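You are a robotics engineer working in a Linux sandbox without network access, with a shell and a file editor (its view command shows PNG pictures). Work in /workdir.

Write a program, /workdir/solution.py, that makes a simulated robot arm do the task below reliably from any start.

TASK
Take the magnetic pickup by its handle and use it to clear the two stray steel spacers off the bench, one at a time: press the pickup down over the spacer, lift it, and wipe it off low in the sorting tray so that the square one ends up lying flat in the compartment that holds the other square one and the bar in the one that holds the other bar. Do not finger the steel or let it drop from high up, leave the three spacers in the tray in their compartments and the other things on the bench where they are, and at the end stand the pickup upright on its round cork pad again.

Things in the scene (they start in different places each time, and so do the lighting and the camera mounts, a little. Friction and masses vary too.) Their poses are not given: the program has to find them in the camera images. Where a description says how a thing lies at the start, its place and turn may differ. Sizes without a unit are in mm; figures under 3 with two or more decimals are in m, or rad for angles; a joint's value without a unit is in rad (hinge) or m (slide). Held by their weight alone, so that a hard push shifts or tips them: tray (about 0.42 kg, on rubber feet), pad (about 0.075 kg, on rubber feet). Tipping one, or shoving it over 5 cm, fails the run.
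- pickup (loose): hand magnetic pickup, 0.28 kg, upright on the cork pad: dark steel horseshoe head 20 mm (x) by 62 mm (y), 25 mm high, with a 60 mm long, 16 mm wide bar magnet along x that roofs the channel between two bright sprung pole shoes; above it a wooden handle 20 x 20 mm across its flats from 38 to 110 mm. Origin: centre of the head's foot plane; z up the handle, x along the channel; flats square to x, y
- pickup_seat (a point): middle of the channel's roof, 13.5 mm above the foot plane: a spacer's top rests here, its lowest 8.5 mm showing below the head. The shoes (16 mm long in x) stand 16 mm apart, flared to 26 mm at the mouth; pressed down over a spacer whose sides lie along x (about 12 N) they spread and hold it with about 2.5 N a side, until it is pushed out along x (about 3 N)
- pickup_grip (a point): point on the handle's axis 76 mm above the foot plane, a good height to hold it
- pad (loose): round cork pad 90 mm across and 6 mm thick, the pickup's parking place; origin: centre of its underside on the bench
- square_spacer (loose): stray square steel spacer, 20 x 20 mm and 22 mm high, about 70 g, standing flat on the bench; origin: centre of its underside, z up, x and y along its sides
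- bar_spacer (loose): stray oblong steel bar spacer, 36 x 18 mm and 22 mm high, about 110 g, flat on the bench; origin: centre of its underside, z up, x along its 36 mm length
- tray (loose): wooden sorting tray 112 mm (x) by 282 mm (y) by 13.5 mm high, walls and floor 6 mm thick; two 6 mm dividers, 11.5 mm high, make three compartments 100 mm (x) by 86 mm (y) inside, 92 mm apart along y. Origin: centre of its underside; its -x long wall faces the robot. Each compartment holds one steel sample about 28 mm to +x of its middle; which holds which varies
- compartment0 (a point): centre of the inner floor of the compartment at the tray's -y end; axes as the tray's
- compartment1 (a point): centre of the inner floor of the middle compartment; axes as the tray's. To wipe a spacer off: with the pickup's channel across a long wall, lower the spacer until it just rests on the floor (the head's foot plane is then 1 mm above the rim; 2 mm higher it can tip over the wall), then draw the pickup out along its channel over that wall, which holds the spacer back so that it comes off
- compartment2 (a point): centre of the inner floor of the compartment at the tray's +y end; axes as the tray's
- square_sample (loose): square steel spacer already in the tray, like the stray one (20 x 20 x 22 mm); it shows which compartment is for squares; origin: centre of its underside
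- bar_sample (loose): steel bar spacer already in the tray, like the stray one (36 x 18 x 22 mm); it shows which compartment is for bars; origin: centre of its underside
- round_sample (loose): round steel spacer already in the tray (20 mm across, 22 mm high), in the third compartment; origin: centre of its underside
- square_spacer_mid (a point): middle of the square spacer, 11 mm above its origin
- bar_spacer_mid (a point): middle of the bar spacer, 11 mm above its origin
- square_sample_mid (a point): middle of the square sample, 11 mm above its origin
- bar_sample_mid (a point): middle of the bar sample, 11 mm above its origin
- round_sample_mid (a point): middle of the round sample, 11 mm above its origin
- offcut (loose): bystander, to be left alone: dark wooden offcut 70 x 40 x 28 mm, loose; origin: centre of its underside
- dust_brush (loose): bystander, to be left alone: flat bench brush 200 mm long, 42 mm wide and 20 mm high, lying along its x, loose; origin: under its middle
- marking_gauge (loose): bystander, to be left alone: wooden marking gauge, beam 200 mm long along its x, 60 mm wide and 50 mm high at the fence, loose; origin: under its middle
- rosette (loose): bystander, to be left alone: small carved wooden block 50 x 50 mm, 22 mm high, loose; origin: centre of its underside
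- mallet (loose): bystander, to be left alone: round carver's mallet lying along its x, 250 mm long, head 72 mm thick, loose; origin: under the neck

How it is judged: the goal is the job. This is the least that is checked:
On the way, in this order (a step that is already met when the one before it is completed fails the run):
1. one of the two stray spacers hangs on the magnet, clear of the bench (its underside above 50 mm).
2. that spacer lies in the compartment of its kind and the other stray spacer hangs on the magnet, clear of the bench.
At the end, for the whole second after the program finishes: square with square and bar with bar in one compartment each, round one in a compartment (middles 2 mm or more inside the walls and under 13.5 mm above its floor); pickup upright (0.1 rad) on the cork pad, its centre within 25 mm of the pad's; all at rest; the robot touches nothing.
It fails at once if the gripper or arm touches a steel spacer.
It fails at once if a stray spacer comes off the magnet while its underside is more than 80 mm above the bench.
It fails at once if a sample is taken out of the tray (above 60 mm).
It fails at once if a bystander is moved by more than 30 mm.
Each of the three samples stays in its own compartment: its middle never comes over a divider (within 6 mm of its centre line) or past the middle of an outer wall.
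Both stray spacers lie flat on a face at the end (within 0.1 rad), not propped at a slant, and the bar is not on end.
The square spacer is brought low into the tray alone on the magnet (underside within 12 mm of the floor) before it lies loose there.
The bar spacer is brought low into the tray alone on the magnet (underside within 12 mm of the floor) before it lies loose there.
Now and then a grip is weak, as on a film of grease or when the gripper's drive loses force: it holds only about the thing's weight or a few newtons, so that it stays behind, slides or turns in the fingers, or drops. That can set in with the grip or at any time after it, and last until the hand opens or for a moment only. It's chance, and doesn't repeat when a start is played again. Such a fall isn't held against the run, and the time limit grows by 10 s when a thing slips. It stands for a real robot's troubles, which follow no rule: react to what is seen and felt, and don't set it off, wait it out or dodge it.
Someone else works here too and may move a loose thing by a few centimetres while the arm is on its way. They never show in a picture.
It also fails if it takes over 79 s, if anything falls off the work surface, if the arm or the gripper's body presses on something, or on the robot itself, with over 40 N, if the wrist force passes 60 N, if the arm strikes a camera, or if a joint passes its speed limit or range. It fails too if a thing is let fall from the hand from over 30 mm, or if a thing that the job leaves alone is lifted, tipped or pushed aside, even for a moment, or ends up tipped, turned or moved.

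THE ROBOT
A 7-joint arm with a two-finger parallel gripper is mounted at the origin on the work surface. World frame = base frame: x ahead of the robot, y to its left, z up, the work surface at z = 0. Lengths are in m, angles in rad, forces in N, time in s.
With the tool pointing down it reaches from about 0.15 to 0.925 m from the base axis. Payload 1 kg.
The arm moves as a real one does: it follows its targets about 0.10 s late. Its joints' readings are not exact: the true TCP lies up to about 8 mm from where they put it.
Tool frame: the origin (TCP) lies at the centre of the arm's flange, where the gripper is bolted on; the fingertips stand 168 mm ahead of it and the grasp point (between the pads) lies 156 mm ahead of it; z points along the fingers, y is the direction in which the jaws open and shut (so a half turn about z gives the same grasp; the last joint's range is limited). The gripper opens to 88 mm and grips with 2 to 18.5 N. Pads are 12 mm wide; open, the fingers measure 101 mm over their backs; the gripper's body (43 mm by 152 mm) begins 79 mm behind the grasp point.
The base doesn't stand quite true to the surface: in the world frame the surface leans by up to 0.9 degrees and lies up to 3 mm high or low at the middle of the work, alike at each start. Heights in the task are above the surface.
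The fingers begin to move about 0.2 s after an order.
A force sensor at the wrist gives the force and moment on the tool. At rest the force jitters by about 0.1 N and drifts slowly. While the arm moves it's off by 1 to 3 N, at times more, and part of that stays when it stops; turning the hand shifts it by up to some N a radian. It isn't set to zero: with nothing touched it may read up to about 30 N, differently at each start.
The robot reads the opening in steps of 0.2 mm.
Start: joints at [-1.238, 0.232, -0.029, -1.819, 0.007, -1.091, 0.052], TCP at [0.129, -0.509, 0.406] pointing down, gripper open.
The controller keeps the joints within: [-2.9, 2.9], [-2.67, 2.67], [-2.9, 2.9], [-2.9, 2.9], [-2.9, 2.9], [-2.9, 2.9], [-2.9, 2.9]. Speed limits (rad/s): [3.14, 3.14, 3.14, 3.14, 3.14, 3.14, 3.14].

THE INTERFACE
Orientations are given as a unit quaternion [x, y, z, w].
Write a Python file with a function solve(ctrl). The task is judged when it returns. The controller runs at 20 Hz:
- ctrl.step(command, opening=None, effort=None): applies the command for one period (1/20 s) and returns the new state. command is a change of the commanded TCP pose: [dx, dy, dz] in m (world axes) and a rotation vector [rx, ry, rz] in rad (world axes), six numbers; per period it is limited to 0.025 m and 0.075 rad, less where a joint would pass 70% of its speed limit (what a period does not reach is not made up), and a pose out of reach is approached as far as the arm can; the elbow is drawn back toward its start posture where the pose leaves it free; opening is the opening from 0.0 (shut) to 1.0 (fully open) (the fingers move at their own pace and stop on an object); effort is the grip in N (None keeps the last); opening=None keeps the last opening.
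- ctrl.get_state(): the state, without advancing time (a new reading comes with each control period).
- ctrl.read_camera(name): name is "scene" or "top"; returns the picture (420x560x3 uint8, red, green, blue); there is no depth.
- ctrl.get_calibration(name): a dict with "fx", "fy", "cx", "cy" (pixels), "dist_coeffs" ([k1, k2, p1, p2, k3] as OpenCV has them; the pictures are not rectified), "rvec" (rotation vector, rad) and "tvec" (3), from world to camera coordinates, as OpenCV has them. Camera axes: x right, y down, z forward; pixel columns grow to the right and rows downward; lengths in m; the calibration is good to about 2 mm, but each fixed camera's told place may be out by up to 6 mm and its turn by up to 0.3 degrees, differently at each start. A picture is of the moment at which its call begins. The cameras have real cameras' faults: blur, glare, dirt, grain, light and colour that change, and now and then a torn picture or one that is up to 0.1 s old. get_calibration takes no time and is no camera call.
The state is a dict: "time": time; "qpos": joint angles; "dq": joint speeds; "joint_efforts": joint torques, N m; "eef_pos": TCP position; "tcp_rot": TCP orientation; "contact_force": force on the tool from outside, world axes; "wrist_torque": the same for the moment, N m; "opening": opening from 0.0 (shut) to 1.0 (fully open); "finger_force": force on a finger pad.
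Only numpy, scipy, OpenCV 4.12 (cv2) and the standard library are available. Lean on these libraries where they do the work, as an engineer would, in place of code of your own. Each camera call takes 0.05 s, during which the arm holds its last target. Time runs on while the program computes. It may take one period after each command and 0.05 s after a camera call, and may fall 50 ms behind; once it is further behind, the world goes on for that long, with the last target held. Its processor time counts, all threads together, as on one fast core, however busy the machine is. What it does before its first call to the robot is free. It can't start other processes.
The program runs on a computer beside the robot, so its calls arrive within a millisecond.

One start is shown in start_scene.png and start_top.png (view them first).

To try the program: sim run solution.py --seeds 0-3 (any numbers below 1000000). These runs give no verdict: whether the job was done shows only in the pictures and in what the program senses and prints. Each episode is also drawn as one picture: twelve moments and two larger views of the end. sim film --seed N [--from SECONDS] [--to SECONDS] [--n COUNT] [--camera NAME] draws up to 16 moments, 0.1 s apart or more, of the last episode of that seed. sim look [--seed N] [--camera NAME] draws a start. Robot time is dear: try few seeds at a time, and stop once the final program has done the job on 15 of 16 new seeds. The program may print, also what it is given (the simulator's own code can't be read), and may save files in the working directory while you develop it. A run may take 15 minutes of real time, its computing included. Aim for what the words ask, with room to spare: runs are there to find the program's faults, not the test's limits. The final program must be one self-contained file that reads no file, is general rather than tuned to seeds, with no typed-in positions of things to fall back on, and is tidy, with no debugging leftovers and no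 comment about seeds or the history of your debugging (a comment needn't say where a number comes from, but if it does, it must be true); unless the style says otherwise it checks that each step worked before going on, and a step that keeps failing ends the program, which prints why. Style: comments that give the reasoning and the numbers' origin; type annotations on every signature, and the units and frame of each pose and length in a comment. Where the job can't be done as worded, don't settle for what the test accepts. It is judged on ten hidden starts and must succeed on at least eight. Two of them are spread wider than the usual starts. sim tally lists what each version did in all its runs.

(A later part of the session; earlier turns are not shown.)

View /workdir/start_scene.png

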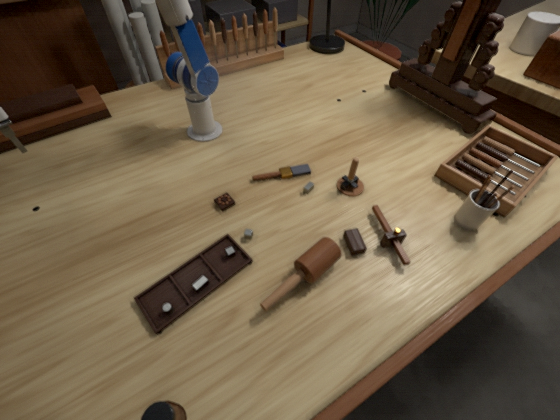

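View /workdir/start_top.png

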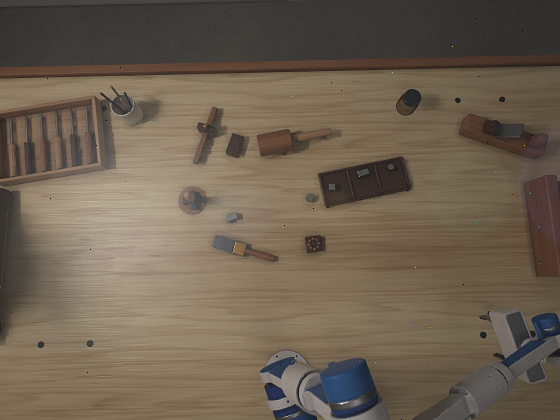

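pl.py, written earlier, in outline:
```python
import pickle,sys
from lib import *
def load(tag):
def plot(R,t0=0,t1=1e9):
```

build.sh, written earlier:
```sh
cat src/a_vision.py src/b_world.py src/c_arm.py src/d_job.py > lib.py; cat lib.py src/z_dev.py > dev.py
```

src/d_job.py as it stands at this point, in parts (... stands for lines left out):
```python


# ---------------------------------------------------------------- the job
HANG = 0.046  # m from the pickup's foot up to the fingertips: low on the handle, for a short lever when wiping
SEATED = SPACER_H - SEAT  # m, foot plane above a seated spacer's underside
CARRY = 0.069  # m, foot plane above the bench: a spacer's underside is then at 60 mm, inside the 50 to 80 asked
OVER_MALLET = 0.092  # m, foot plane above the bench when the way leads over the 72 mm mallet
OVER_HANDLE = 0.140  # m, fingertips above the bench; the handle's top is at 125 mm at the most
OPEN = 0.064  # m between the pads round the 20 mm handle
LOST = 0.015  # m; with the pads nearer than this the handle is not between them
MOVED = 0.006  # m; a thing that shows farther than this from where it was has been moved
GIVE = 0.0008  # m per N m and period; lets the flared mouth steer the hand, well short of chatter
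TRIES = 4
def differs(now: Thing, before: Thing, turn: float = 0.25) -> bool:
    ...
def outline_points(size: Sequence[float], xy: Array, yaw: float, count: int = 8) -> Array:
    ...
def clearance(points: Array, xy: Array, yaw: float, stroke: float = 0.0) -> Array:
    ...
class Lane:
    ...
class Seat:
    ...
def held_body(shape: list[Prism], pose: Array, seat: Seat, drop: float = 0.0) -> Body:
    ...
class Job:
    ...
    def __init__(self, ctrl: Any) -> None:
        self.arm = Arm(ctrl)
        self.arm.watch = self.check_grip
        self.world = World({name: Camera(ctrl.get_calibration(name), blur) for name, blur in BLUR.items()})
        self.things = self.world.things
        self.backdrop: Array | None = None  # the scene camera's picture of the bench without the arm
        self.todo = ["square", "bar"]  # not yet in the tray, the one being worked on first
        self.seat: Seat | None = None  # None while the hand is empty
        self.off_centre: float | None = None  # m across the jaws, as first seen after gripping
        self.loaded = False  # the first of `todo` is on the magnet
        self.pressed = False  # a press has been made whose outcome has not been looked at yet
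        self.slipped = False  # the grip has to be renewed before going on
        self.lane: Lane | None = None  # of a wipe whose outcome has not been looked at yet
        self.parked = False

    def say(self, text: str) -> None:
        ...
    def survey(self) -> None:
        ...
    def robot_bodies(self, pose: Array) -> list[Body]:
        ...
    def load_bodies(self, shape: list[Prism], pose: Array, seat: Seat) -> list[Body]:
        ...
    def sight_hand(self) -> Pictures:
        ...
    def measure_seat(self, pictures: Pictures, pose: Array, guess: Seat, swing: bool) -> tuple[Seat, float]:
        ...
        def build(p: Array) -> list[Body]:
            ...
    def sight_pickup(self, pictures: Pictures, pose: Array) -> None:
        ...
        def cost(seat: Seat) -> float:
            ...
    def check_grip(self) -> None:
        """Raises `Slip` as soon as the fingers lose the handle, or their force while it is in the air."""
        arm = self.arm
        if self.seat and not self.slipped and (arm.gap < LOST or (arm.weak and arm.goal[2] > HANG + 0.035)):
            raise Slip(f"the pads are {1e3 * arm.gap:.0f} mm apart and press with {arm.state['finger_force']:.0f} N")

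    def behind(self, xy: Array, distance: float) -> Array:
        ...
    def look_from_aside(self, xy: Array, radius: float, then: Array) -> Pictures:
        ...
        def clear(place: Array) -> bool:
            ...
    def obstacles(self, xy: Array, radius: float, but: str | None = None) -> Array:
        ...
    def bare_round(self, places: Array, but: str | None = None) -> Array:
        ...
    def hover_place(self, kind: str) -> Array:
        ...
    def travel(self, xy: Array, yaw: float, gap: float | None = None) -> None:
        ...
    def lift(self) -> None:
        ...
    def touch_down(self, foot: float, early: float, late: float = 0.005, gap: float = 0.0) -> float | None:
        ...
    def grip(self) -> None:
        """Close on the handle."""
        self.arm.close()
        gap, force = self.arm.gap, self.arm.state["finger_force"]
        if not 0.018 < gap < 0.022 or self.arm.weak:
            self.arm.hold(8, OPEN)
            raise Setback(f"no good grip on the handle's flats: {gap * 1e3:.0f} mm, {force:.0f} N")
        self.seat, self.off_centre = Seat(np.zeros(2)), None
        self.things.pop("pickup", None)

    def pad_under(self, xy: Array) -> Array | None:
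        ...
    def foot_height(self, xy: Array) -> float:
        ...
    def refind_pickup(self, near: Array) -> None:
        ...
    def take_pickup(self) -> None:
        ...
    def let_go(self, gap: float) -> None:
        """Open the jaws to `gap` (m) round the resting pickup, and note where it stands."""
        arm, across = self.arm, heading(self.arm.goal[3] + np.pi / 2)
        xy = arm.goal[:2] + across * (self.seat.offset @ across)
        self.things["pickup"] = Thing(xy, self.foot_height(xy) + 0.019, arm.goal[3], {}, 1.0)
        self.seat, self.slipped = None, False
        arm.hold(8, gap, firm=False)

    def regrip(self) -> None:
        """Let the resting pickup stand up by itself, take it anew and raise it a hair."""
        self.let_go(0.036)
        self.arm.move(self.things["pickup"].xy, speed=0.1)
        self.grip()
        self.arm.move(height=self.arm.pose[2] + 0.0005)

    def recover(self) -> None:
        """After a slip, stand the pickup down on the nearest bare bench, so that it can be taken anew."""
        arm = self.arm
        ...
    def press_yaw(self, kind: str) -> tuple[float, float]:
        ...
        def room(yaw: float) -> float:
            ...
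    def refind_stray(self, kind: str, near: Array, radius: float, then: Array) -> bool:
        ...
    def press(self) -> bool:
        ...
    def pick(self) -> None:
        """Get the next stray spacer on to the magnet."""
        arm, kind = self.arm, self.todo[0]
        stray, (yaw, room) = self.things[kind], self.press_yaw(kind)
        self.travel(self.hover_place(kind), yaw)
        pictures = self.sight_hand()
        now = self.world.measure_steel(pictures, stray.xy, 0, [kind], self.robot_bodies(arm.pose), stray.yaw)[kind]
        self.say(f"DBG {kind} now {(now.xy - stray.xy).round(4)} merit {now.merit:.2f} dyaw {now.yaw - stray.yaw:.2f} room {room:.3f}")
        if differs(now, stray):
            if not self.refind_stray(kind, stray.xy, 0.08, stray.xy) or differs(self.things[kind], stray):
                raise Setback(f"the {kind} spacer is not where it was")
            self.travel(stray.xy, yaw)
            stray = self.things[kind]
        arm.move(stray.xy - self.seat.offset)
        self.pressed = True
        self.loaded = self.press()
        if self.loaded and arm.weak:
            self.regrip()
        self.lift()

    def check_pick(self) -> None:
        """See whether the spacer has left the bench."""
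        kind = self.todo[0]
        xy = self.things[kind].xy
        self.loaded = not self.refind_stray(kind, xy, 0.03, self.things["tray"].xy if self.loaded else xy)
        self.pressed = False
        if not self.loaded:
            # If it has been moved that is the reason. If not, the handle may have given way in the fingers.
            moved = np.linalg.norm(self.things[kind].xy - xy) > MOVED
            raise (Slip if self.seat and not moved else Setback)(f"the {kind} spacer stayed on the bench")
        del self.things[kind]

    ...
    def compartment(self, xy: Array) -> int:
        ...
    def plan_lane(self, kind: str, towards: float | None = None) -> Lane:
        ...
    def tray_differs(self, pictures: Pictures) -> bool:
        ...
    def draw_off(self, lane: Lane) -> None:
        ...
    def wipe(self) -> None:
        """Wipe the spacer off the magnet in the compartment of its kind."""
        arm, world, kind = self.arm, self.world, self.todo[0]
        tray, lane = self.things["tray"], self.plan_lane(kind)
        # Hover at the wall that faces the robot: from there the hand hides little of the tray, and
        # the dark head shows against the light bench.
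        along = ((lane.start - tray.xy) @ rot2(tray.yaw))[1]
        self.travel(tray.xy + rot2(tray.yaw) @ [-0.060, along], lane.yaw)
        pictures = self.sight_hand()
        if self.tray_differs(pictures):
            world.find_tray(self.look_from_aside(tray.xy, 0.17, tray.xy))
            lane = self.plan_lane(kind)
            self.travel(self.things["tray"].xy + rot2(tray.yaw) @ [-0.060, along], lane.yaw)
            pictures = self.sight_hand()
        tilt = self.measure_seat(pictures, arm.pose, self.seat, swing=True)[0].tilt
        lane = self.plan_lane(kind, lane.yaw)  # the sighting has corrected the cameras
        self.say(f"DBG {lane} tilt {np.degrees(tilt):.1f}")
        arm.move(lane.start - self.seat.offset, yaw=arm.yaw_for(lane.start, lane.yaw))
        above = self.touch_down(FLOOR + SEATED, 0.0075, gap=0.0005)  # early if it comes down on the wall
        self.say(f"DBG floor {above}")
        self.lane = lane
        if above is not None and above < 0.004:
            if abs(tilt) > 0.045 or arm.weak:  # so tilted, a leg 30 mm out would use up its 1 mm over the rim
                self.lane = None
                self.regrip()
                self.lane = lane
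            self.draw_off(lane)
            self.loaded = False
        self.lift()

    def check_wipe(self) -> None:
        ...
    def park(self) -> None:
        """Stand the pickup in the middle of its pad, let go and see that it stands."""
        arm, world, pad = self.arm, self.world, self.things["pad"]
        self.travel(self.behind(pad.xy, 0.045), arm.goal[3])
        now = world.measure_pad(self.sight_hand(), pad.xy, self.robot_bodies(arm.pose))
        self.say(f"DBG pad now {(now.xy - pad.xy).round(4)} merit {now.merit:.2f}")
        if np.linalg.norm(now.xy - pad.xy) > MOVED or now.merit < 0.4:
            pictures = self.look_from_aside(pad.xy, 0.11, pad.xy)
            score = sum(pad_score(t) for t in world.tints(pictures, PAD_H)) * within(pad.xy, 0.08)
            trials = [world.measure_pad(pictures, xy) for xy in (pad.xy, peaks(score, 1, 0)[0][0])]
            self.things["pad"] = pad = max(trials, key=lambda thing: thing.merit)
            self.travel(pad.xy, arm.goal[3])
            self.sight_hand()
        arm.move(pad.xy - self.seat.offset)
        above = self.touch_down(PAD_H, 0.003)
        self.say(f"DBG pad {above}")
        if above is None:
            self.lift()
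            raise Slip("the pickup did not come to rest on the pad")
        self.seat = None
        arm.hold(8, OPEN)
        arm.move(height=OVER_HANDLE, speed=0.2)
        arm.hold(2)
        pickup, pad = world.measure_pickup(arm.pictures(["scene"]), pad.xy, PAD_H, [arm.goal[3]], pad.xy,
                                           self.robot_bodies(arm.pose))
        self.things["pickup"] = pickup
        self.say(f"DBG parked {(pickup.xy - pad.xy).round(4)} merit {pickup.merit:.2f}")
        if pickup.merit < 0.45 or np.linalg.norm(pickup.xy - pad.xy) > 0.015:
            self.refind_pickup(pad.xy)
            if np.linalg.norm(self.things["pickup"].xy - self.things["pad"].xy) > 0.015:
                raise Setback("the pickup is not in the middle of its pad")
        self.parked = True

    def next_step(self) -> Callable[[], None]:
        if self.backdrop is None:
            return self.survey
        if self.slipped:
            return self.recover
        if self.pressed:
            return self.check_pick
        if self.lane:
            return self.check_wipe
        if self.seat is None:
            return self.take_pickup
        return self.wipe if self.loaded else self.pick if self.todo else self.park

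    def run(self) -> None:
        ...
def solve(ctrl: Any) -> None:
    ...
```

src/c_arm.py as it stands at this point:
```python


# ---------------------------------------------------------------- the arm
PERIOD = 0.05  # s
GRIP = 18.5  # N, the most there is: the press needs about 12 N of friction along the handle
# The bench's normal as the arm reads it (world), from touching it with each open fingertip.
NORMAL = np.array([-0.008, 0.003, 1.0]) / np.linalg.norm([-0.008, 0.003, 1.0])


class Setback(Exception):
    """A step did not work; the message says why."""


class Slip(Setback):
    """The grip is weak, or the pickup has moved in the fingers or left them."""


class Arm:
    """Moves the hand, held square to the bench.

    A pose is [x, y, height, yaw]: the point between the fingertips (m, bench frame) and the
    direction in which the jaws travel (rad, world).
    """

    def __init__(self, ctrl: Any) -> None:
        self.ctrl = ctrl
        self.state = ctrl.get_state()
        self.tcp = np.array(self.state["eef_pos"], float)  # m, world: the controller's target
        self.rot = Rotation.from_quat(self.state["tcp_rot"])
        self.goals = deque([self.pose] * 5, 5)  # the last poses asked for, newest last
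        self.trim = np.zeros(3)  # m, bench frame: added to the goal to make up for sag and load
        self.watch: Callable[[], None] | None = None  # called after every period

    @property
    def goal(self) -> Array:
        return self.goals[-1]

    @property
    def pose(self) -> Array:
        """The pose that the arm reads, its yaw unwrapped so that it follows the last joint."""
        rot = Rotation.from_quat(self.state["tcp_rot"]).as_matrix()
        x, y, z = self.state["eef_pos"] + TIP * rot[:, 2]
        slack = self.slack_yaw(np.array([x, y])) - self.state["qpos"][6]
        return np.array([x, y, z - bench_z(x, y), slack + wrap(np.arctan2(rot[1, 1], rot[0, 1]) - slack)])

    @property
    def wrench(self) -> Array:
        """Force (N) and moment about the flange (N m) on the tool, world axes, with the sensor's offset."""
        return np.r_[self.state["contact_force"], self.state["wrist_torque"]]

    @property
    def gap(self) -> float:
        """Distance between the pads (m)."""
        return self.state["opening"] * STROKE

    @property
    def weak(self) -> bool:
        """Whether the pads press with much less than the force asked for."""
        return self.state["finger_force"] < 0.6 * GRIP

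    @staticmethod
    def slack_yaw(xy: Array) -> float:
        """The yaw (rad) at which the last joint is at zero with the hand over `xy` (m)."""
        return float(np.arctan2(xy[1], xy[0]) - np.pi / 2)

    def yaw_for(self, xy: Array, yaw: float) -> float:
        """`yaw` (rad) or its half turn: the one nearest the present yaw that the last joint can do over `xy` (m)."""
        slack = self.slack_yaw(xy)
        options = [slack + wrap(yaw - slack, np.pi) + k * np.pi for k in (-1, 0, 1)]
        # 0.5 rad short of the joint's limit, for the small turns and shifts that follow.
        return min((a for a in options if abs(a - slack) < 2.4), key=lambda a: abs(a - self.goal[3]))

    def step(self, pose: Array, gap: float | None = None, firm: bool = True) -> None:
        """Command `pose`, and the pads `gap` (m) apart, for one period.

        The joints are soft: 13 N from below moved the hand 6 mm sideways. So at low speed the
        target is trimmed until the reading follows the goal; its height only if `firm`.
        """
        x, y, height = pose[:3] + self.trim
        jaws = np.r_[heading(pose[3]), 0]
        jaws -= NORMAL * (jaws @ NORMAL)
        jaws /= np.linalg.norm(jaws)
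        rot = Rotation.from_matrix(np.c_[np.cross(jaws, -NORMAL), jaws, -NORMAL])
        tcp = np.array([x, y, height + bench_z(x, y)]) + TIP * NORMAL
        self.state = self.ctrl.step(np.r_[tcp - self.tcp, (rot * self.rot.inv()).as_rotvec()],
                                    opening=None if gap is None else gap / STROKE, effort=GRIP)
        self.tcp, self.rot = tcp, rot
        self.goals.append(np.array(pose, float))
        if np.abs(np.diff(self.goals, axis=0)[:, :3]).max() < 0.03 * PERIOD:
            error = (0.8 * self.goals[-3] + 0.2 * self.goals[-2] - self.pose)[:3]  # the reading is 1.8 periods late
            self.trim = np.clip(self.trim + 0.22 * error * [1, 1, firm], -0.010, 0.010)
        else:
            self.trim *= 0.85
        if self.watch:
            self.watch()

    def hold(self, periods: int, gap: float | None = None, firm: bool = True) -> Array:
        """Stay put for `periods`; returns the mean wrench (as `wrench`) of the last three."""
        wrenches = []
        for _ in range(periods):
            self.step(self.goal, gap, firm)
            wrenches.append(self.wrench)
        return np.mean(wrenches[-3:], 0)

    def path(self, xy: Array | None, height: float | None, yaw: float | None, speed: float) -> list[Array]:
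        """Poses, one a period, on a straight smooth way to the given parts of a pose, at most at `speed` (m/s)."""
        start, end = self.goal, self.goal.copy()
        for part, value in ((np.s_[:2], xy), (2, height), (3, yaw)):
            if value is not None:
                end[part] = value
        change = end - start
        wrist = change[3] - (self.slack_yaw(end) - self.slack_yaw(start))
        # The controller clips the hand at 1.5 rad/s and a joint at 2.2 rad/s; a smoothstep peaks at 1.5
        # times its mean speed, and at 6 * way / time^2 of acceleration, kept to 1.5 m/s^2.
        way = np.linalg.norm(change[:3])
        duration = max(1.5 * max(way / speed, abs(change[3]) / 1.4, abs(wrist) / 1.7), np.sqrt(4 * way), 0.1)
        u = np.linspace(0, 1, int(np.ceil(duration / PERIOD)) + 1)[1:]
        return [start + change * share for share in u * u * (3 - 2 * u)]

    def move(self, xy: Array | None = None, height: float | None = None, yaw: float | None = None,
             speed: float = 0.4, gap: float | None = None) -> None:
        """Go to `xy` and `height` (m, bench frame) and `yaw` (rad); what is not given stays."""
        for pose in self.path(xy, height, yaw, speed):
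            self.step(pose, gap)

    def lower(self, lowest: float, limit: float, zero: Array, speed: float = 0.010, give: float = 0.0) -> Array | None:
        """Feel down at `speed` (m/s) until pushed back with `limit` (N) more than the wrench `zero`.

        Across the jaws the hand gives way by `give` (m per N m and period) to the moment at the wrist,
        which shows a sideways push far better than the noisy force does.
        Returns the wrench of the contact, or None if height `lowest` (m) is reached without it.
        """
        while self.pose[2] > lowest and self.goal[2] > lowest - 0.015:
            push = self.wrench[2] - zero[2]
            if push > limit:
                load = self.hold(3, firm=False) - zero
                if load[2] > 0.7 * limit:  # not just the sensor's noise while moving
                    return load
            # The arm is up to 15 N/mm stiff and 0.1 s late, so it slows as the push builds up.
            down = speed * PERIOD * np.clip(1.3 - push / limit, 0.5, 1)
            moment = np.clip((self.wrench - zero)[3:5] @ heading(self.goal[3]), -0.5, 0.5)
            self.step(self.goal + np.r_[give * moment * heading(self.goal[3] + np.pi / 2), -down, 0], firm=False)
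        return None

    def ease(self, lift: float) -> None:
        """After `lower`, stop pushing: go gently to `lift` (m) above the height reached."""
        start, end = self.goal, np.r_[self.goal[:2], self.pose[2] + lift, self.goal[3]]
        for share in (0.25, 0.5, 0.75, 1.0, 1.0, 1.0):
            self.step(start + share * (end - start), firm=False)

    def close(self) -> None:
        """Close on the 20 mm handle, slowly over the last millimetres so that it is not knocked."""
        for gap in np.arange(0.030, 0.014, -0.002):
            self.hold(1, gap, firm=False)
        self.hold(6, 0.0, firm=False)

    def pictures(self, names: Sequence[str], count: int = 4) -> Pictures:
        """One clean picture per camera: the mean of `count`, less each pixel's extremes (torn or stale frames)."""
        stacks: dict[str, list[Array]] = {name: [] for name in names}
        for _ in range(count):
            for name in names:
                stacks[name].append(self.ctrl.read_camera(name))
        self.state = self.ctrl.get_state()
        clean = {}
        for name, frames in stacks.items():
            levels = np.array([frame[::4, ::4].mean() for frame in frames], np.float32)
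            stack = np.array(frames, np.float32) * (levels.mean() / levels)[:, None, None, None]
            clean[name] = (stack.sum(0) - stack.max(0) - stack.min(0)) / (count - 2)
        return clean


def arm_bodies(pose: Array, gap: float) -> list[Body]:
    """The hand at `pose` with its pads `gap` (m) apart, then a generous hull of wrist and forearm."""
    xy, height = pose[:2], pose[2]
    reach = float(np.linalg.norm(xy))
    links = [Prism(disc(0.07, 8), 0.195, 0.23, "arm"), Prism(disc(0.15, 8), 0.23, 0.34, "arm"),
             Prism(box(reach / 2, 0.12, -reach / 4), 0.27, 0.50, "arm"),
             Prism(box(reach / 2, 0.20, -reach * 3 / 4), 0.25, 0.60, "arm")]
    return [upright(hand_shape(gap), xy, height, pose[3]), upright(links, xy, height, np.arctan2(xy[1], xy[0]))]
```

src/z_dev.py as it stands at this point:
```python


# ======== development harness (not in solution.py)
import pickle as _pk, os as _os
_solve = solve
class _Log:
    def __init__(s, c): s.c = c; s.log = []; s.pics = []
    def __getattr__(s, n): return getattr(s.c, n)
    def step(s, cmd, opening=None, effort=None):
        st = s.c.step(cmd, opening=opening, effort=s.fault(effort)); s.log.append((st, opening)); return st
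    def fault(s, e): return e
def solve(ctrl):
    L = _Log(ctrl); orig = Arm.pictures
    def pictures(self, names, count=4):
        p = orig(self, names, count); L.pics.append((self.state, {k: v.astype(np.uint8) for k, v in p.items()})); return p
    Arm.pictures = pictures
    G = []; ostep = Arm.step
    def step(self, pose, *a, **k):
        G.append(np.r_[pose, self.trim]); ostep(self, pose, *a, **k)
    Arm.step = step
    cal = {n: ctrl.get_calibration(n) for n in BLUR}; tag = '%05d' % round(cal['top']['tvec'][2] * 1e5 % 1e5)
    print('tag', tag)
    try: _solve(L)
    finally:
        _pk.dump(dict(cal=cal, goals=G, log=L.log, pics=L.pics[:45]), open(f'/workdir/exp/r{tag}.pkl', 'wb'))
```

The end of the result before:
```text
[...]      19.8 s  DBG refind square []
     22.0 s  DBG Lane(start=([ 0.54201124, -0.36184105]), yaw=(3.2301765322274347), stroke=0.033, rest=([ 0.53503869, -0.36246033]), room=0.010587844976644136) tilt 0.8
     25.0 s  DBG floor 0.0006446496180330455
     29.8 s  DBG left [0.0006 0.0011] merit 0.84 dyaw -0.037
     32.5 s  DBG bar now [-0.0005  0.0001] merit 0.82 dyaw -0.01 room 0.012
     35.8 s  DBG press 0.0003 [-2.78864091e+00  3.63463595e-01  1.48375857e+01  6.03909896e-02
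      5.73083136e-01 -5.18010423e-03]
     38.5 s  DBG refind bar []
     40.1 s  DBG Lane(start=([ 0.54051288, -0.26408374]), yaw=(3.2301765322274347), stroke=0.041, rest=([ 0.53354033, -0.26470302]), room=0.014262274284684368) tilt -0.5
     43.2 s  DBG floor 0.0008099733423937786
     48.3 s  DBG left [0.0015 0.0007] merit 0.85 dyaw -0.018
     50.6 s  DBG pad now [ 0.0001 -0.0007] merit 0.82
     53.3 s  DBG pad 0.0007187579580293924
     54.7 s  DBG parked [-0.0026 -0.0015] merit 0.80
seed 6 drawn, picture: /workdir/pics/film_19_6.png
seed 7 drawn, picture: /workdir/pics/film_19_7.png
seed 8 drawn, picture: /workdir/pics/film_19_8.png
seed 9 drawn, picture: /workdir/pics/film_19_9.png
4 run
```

```bash
cd /workdir; python3 - <<'E'
from pl import *
np.set_printoptions(precision=2,suppress=True,linewidth=200)
d,R=load('30287')
for r in R[(R[:,0]>7.9)&(R[:,0]<9.6)]: print(np.r_[r[0],r[3]*1e3,r[5:8]-R[0,5:8],r[8:11]-R[0,8:11],r[11:13]])
crops(d)
E
cat > ends.py <<'E'
import sys,cv2,numpy as np
ims=[]
for f in sys.argv[1:]:
    I=cv2.imread(f)[675:]; cv2.putText(I,f,(5,40),0,.6,(0,255,255),2); ims.append(I[60:380])
cv2.imwrite('pics/ends.png',np.vstack(ims))
E
python3 ends.py pics/film_19_{6,7,8,9}.png pics/film_15_{2,4,5}.png
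```

View /workdir/pics/ends.png

View /workdir/pics/cr.png

```text
[ 7.91 52.36 -0.14  0.03 -0.12  0.    0.01 -0.06 63.93  0.  ]
[ 7.96 52.61 -0.08  0.03 -0.11  0.01  0.01 -0.06 60.03  0.  ]
[ 8.01 52.77 -0.08 -0.01 -0.22  0.01 -0.01 -0.06 52.44  0.  ]
[ 8.06 52.8  -0.15  0.07 -0.37  0.   -0.   -0.05 43.77  0.  ]
[ 8.11 52.78 -0.27  0.14  0.08  0.    0.01 -0.04 34.67  0.  ]
[ 8.16 52.75 -0.42  0.24  0.03  0.01  0.   -0.05 26.65  0.  ]
[ 8.21 52.73 -0.57 -0.19  0.02 -0.02  0.02 -0.05 22.32  0.  ]
[ 8.26 52.62 -1.1  -0.64  0.59 -0.08  0.15 -0.08 19.94 18.38]
[ 8.31 52.69 -0.59 -0.32 -0.01 -0.04  0.08 -0.08 19.94 18.35]
[ 8.36 52.67 -0.8  -0.14  0.02 -0.03  0.09 -0.09 19.94 18.35]
[ 8.41 52.68 -0.92 -0.04  0.13 -0.04  0.12 -0.09 19.94 18.35]
[ 8.46 52.66 -0.68 -0.22 -0.3  -0.04  0.08 -0.06 19.94 17.33]
[ 8.51 52.77 -0.36  0.03 -2.1  -0.02 -0.   -0.07 19.94 16.84]
[ 8.56 53.38  0.64  0.83 -2.11  0.1  -0.15 -0.07 19.94 16.79]
[ 8.61 55.92  0.02  0.44 -2.72  0.09 -0.13 -0.07 19.94 16.78]
[ 8.66 60.52  0.19  0.11 -1.8   0.08 -0.12 -0.06 19.94 16.78]
[ 8.71 66.69  0.15  0.12 -0.53  0.03 -0.06 -0.06 19.94 16.78]
[ 8.76 73.78 -0.4  -0.3  -1.33  0.02 -0.01 -0.06 19.94 16.78]
[ 8.81 81.34 -0.29 -0.28 -2.12  0.    0.03 -0.06 19.94 16.78]
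[ 8.86 88.94 -0.76 -0.29 -1.67 -0.04  0.07 -0.05 19.94 16.78]
[ 8.91 96.13 -1.08 -0.33 -1.82 -0.06  0.13 -0.07 19.94 16.78]
[  8.96 102.71  -0.71   0.23  -1.91  -0.03   0.08  -0.06  19.72  16.78]
[  9.01 108.33   0.17   0.53  -0.73  -0.02   0.03  -0.05  19.72  16.77]
[  9.06 112.66   0.15  -0.29  -1.13  -0.     0.01  -0.05  19.29  16.76]
[  9.11 115.96   0.39   0.71   1.03   0.03  -0.1   -0.05  11.49   0.12]
[  9.16 117.2   -0.08   0.03   0.21   0.    -0.02  -0.05   4.12   0.  ]
[  9.21 117.18  -0.29  -0.49  -0.34  -0.01  -0.01  -0.05   1.52   0.  ]
[  9.26 117.14  -0.22  -0.3   -0.65  -0.01  -0.01  -0.03   0.43   0.  ]
[  9.31 117.08   0.08  -0.29  -0.15  -0.01  -0.    -0.04   0.43   0.  ]
[  9.36 116.84   0.19  -0.46  -0.63  -0.01  -0.    -0.04   0.43   0.  ]
[  9.41 116.51   0.42  -0.19  -0.39  -0.    -0.02  -0.04   0.43   0.  ]
[  9.46 116.19  -0.14  -0.28  -0.35  -0.01  -0.02  -0.04   4.55   0.03]
[  9.51 116.08   0.04  -0.37   0.74  -0.01  -0.02  -0.04  11.92   0.54]
[  9.56 115.86   0.21  -0.39   0.72  -0.    -0.01  -0.04  20.59   0.46]
```

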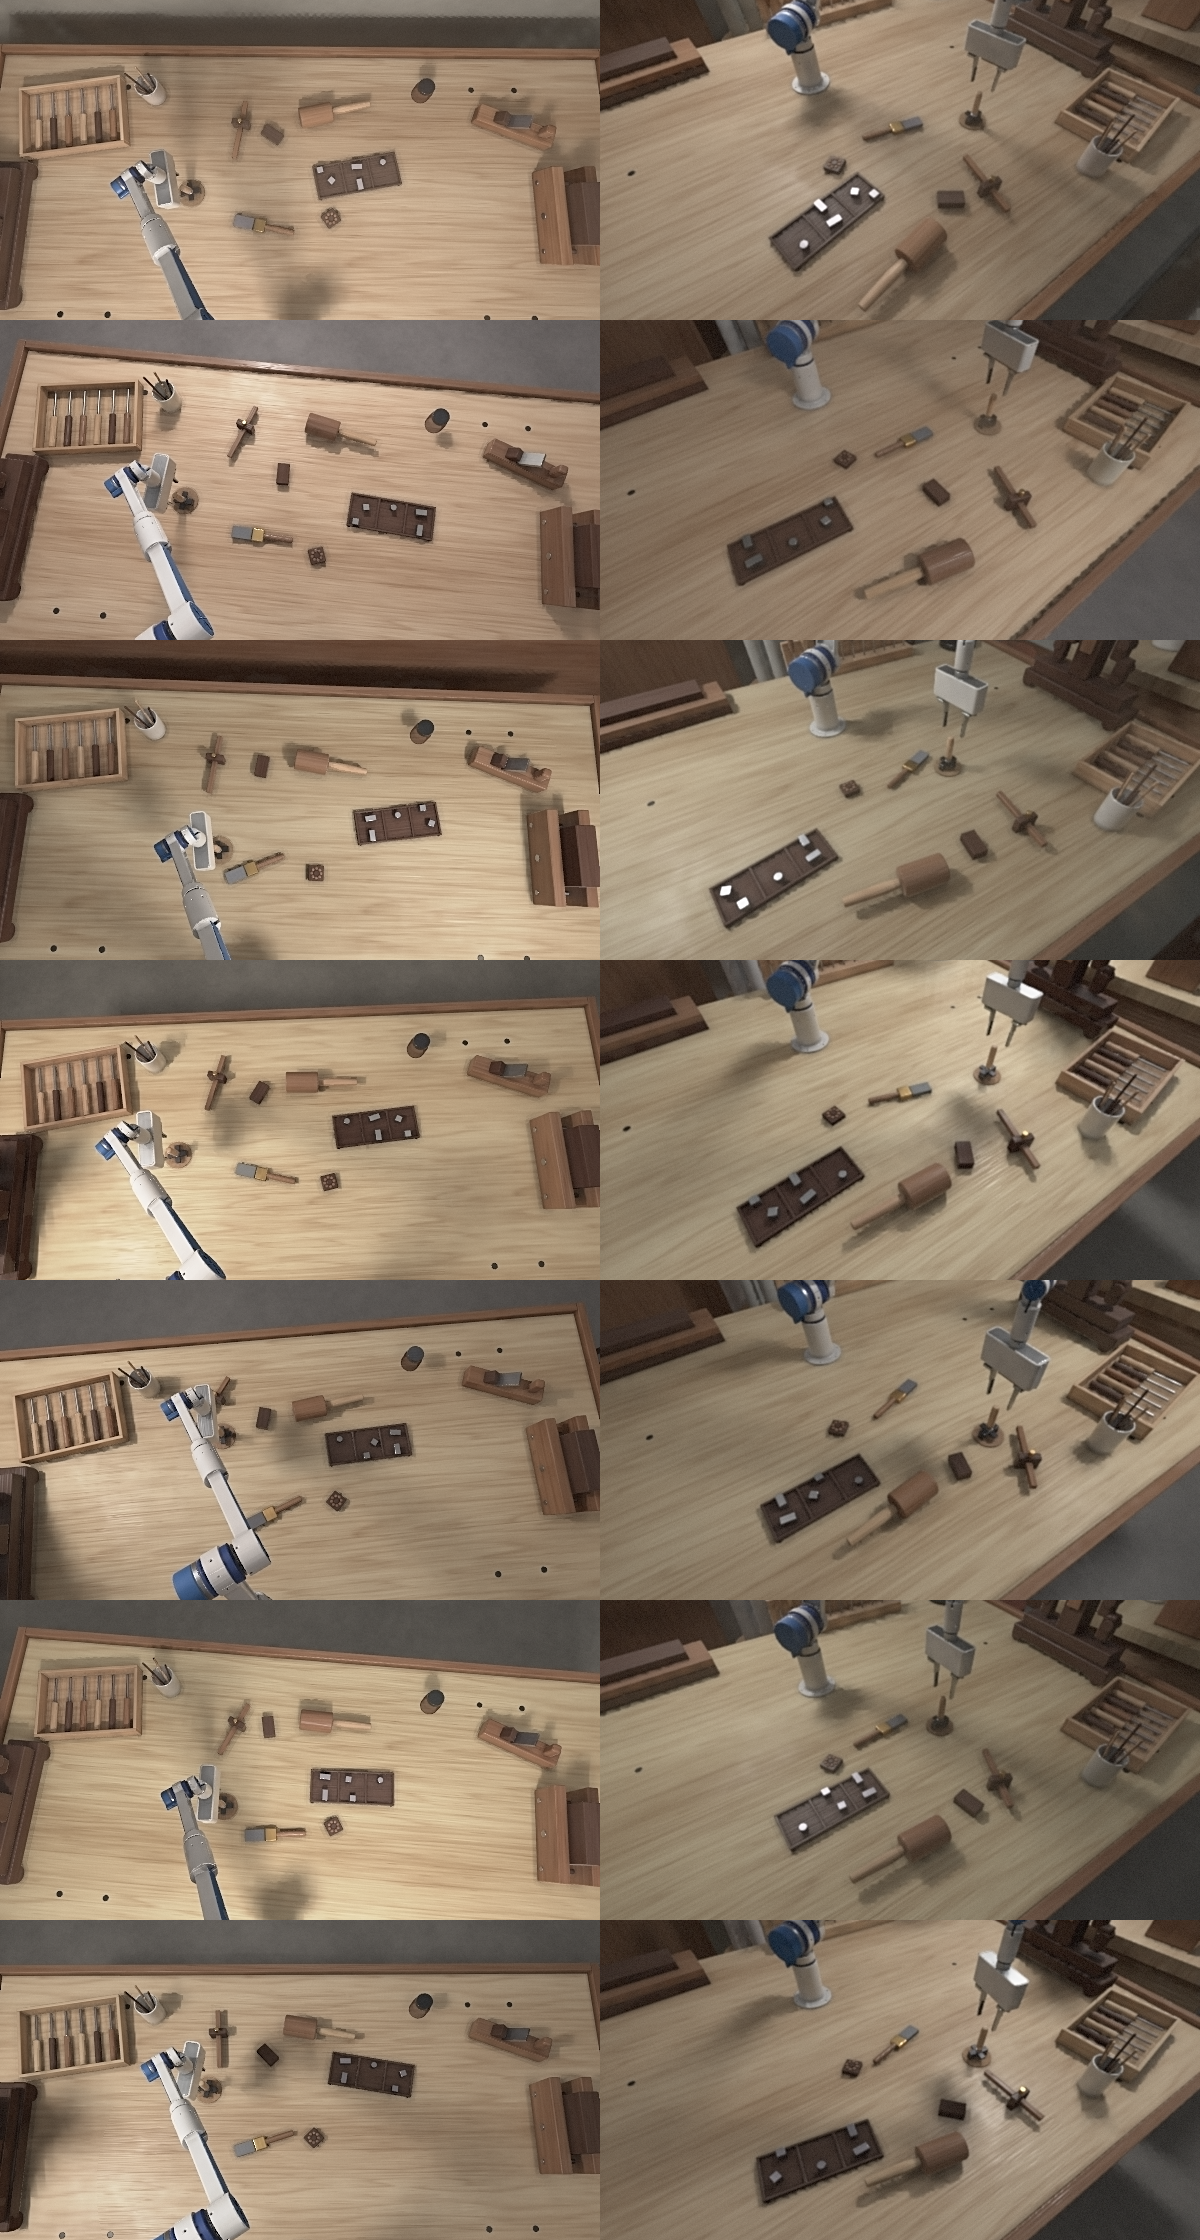

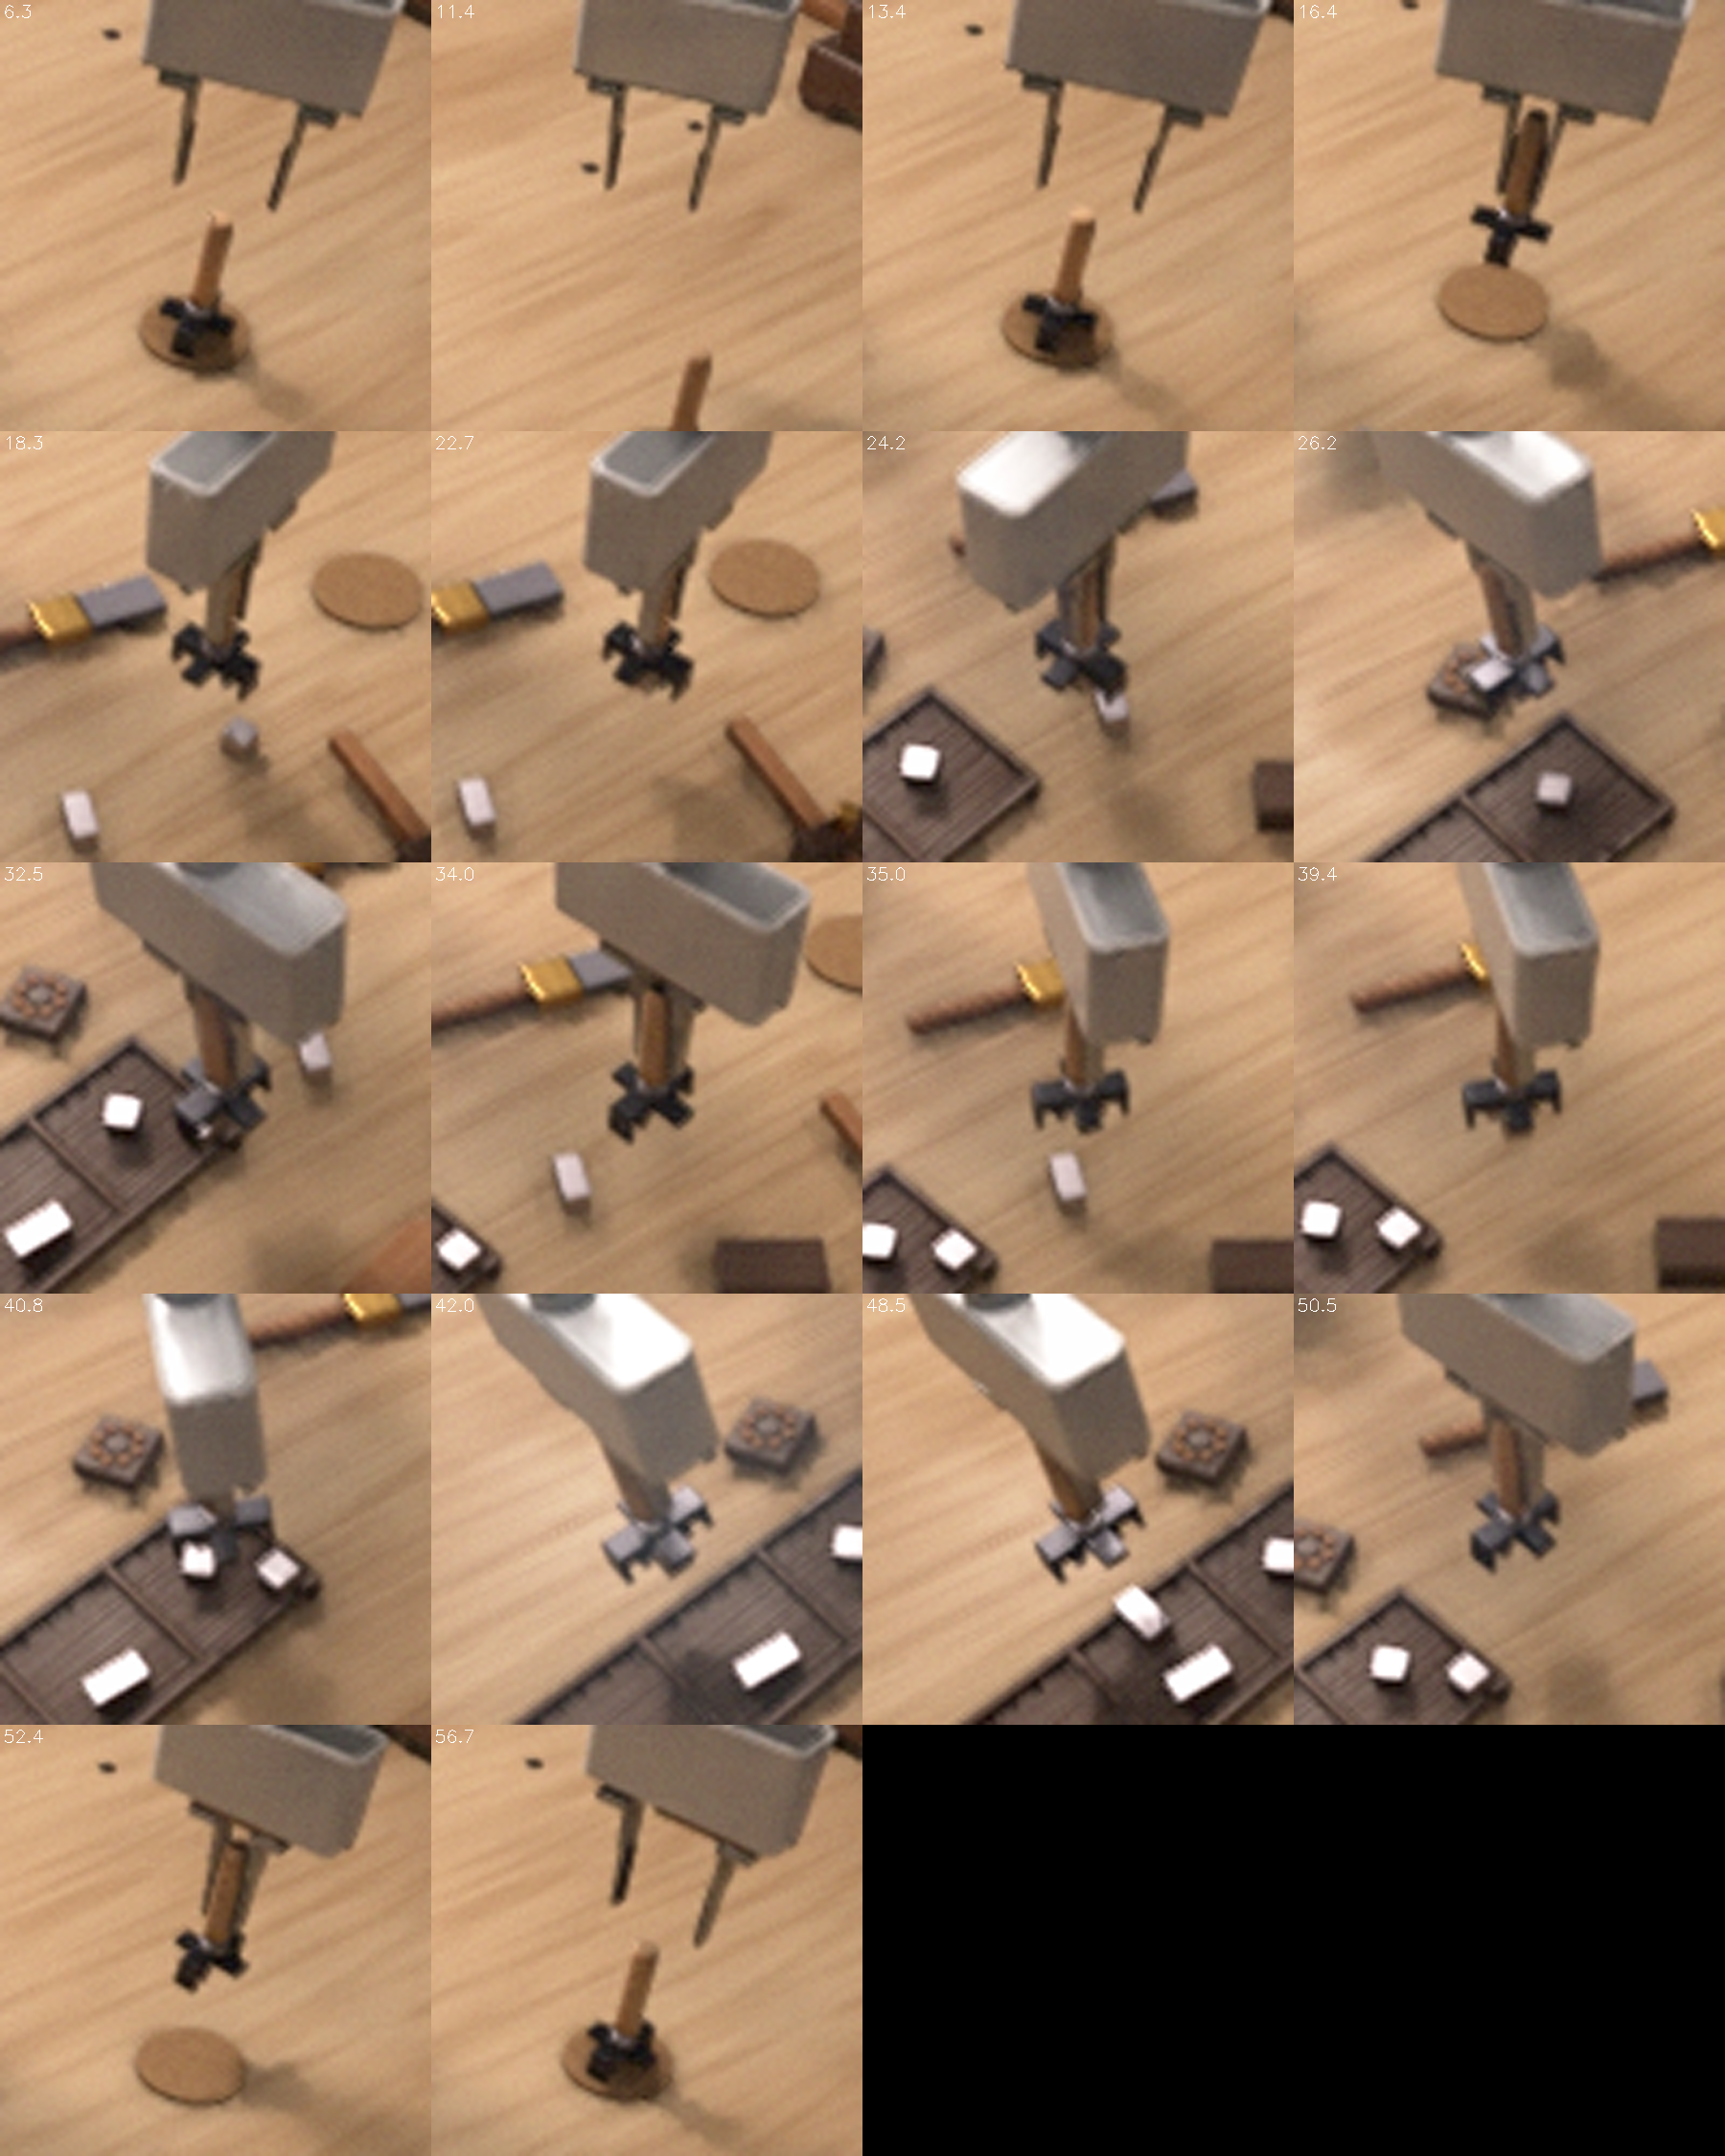

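```bash
cd /workdir; python3 - <<'E'
from pl import *
for tag in '30987 32301 30745 30006 30287 28712 30643 30692'.split():
    d,R=load(tag); m=(R[:,11]<21)&(R[:,11]>19)&(R[:,12]>10); m&=np.roll(m,2)&np.roll(m,-2)
    print(tag,np.percentile(R[m,12],[0,1,2,50,100]).round(2),np.unique(R[m,11].round(2)), R[m&(R[:,12]<18),0].round(1))
E
```

```text
30987 [18.29 18.3  18.3  18.49 18.55] [19.94] []
32301 [18.37 18.37 18.37 18.48 18.55] [19.72 19.94] []
30745 [18.34 18.34 18.34 18.47 18.59] [19.94] []
30006 [18.36 18.37 18.37 18.39 18.5 ] [19.94] []
30287 [16.78 16.78 18.14 18.17 18.35] [19.72 19.94] [8.5 8.5 8.6 8.6 8.7 8.7 8.8 8.8 8.9 8.9 9. ]
28712 [18.31 18.31 18.31 18.49 18.55] [19.94] []
30643 [18.36 18.37 18.37 18.47 18.5 ] [19.94] []
30692 [18.28 18.28 18.28 18.48 18.6 ] [19.94] []
```

```bash
cd /workdir; python3 - <<'E'
from pl import *
for tag in '30987 32301 30745 30006 30287 28712 30643 30692'.split():
    d,R=load(tag); h=R[:,3]-HANG; out=[]
    for k in np.flatnonzero((h[:-1]>0.0215)&(h[1:]<=0.0215)&(R[1:,11]<21)):
        z=R[k-4:k,7].mean(); s=R[k:k+40]; j=np.argmax(s[:,7]-z>2.5)
        if (s[:,3]-HANG).min()<0.0105 and (s[:,3]-HANG).min()>0.0075: out.append(round((s[j,3]-HANG)*1e3,1))
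    print(tag,out)
E
python3 - <<'E'
p='/workdir/src/d_job.py';s=open(p).read()
def rep(a,b):
    global s
    assert s.count(a)==1,a
    s=s.replace(a,b)
rep('''        self.slipped = False  # the grip has to be renewed before going on
''','''        self.weakened = False  # the pads' force has sagged at some time since they closed
        self.slipped = False  # the pickup has to be put down and taken anew before going on
''')
rep('''        """Raises `Slip` as soon as the fingers lose the handle, or their force while it is in the air."""
        arm = self.arm
        if self.seat and not self.slipped and (arm.gap < LOST or (arm.weak and arm.goal[2] > HANG + 0.035)):
''','''        """Raises `Slip` as soon as the fingers lose the handle, or carry it with a weakened grip.

        Lower down the step at hand goes on: it is about to rest the pickup on something, and regrips there.
        """
        arm = self.arm
        if not self.seat or self.slipped:
            return
        self.weakened |= arm.weak
        if arm.gap < LOST or (self.weakened and arm.goal[2] > HANG + CARRY - 0.002):
''')
rep('''        self.seat, self.off_centre = Seat(np.zeros(2)), None
''','''        self.seat, self.off_centre, self.weakened = Seat(np.zeros(2)), None, False
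''')
rep('''    def regrip(self) -> None:
        """Let the resting pickup stand up by itself, take it anew and raise it a hair."""
        self.let_go(0.036)
        self.arm.move(self.things["pickup"].xy, speed=0.1)
''','''    def regrip(self, foot: float) -> None:
        """Let the pickup, which rests with its foot at height `foot` (m), stand up by itself, take it
        anew and raise it a hair."""
        self.let_go(0.036)
        self.arm.move(self.things["pickup"].xy, HANG + foot, speed=0.1)
''')
rep('''        if self.loaded and arm.weak:
            self.regrip()
''','''        if self.weakened:
            self.regrip(SEATED if self.loaded else PERCHED)
            self.loaded = self.loaded or self.press()
''')
rep('''        if above is not None and above < 0.004:
            if abs(tilt) > 0.045 or arm.weak:  # so tilted, a leg 30 mm out would use up its 1 mm over the rim
                self.lane = None
                self.regrip()
''','''        if self.weakened or (above is not None and above < 0.004):
            if self.weakened or abs(tilt) > 0.045:  # so tilted, a leg 30 mm out would use up its 1 mm over the rim
                self.lane = None
                self.regrip(FLOOR + SEATED)
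''')
rep('''        if above is None:
            self.lift()''','''        if above is None and not self.weakened:  # a weak grip may hold too little for the touch to be felt
            self.lift()''')
rep('''CARRY = 0.069''','''PERCHED = 0.018  # m, foot plane above the bench where the shoes' flare met the spacer in trial presses
CARRY = 0.069''')
open(p,'w').write(s)
p='/workdir/src/c_arm.py';s=open(p).read()
rep('''        """Whether the pads press with much less than the force asked for."""
        return self.state["finger_force"] < 0.6 * GRIP''','''        """Whether the pads' force has sagged: sound grips read within 2% of `GRIP`, a sliding one 9% less."""
        return self.state["finger_force"] < 0.95 * GRIP''')
open(p,'w').write(s)
E
cat > src/z_dev.py <<'E'


# ======== development harness (not in solution.py)
import pickle as _pk, json as _js
_solve = solve
class _Log:
    """Logs, and emulates weak grips listed in faults.json: [step, n-th call, delay s, kind]."""
    def __init__(s, c): s.c = c; s.log = []; s.pics = []; s.at = None; s.weak = None; s.n = 0; s.op = 1.0
    def __getattr__(s, n): return getattr(s.c, n)
    def step(s, cmd, opening=None, effort=None):
        t = s.log[-1][0]['time'] if s.log else 0
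        if opening is not None: s.op = opening
        if s.at and t >= s.at[0]: s.weak, s.at, s.n = s.at[1], None, 0; print(f'{t:5.1f} FAULT {s.weak}')
        if s.weak and s.op > 0.35: s.weak = None
        op = s.op
        if s.weak:
            effort = 2.0; s.n += 1
            if s.weak == 'drop' and s.n <= 6: op = 0.0208 / STROKE; effort = 18.5
            if s.weak == 'blip':
                effort = 18.5
                if s.n <= 1: op = 0.0205 / STROKE
                else: s.weak = None
        st = s.c.step(cmd, opening=op, effort=effort); s.log.append((st, opening)); return st
def solve(ctrl):
    L = _Log(ctrl); orig = Arm.pictures
    def pictures(self, names, count=4):
        p = orig(self, names, count); L.pics.append((self.state, {k: v.astype(np.uint8) for k, v in p.items()})); return p
    Arm.pictures = pictures
    G = []; ostep = Arm.step
    def step(self, pose, *a, **k):
        G.append(np.r_[pose, self.trim]); ostep(self, pose, *a, **k)
    Arm.step = step
    cal = {n: ctrl.get_calibration(n) for n in BLUR}; tag = '%05d' % round(cal['top']['tvec'][2] * 1e5 % 1e5)
    print('tag', tag)
    def hook(name, nth, delay, kind):
        f = getattr(Job, name); cnt = [0]
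        def g(self, *a, **k):
            cnt[0] += 1
            if cnt[0] == nth: L.at = (self.arm.state['time'] + delay, kind)
            return f(self, *a, **k)
        g.__name__ = name; setattr(Job, name, g)
    for spec in _js.load(open('/workdir/faults.json')).get(tag, []): hook(*spec)
    try: _solve(L)
    finally:
        _pk.dump(dict(cal=cal, goals=G, log=L.log, pics=L.pics[:45]), open(f'/workdir/exp/r{tag}.pkl', 'wb'))
E
cat > faults.json <<'E'
{"28712":[["press",1,0.6,"weak"],["wipe",2,0.5,"drop"]],
 "30643":[["pick",1,0.6,"drop"],["wipe",1,0.6,"weak"]],
 "30692":[["check_pick",1,0.2,"blip"],["park",1,0.6,"drop"]]}
E
sh build.sh
```

```text
30987 [np.float64(16.0), np.float64(14.1)]
32301 [np.float64(16.0), np.float64(14.3)]
30745 [np.float64(16.0), np.float64(16.1)]
30006 [np.float64(16.3), np.float64(14.4), np.float64(8.1)]
30287 [np.float64(15.9), np.float64(14.0)]
28712 [np.float64(16.2), np.float64(14.5)]
30643 [np.float64(16.1), np.float64(14.7)]
30692 [np.float64(16.4), np.float64(15.4)]
```

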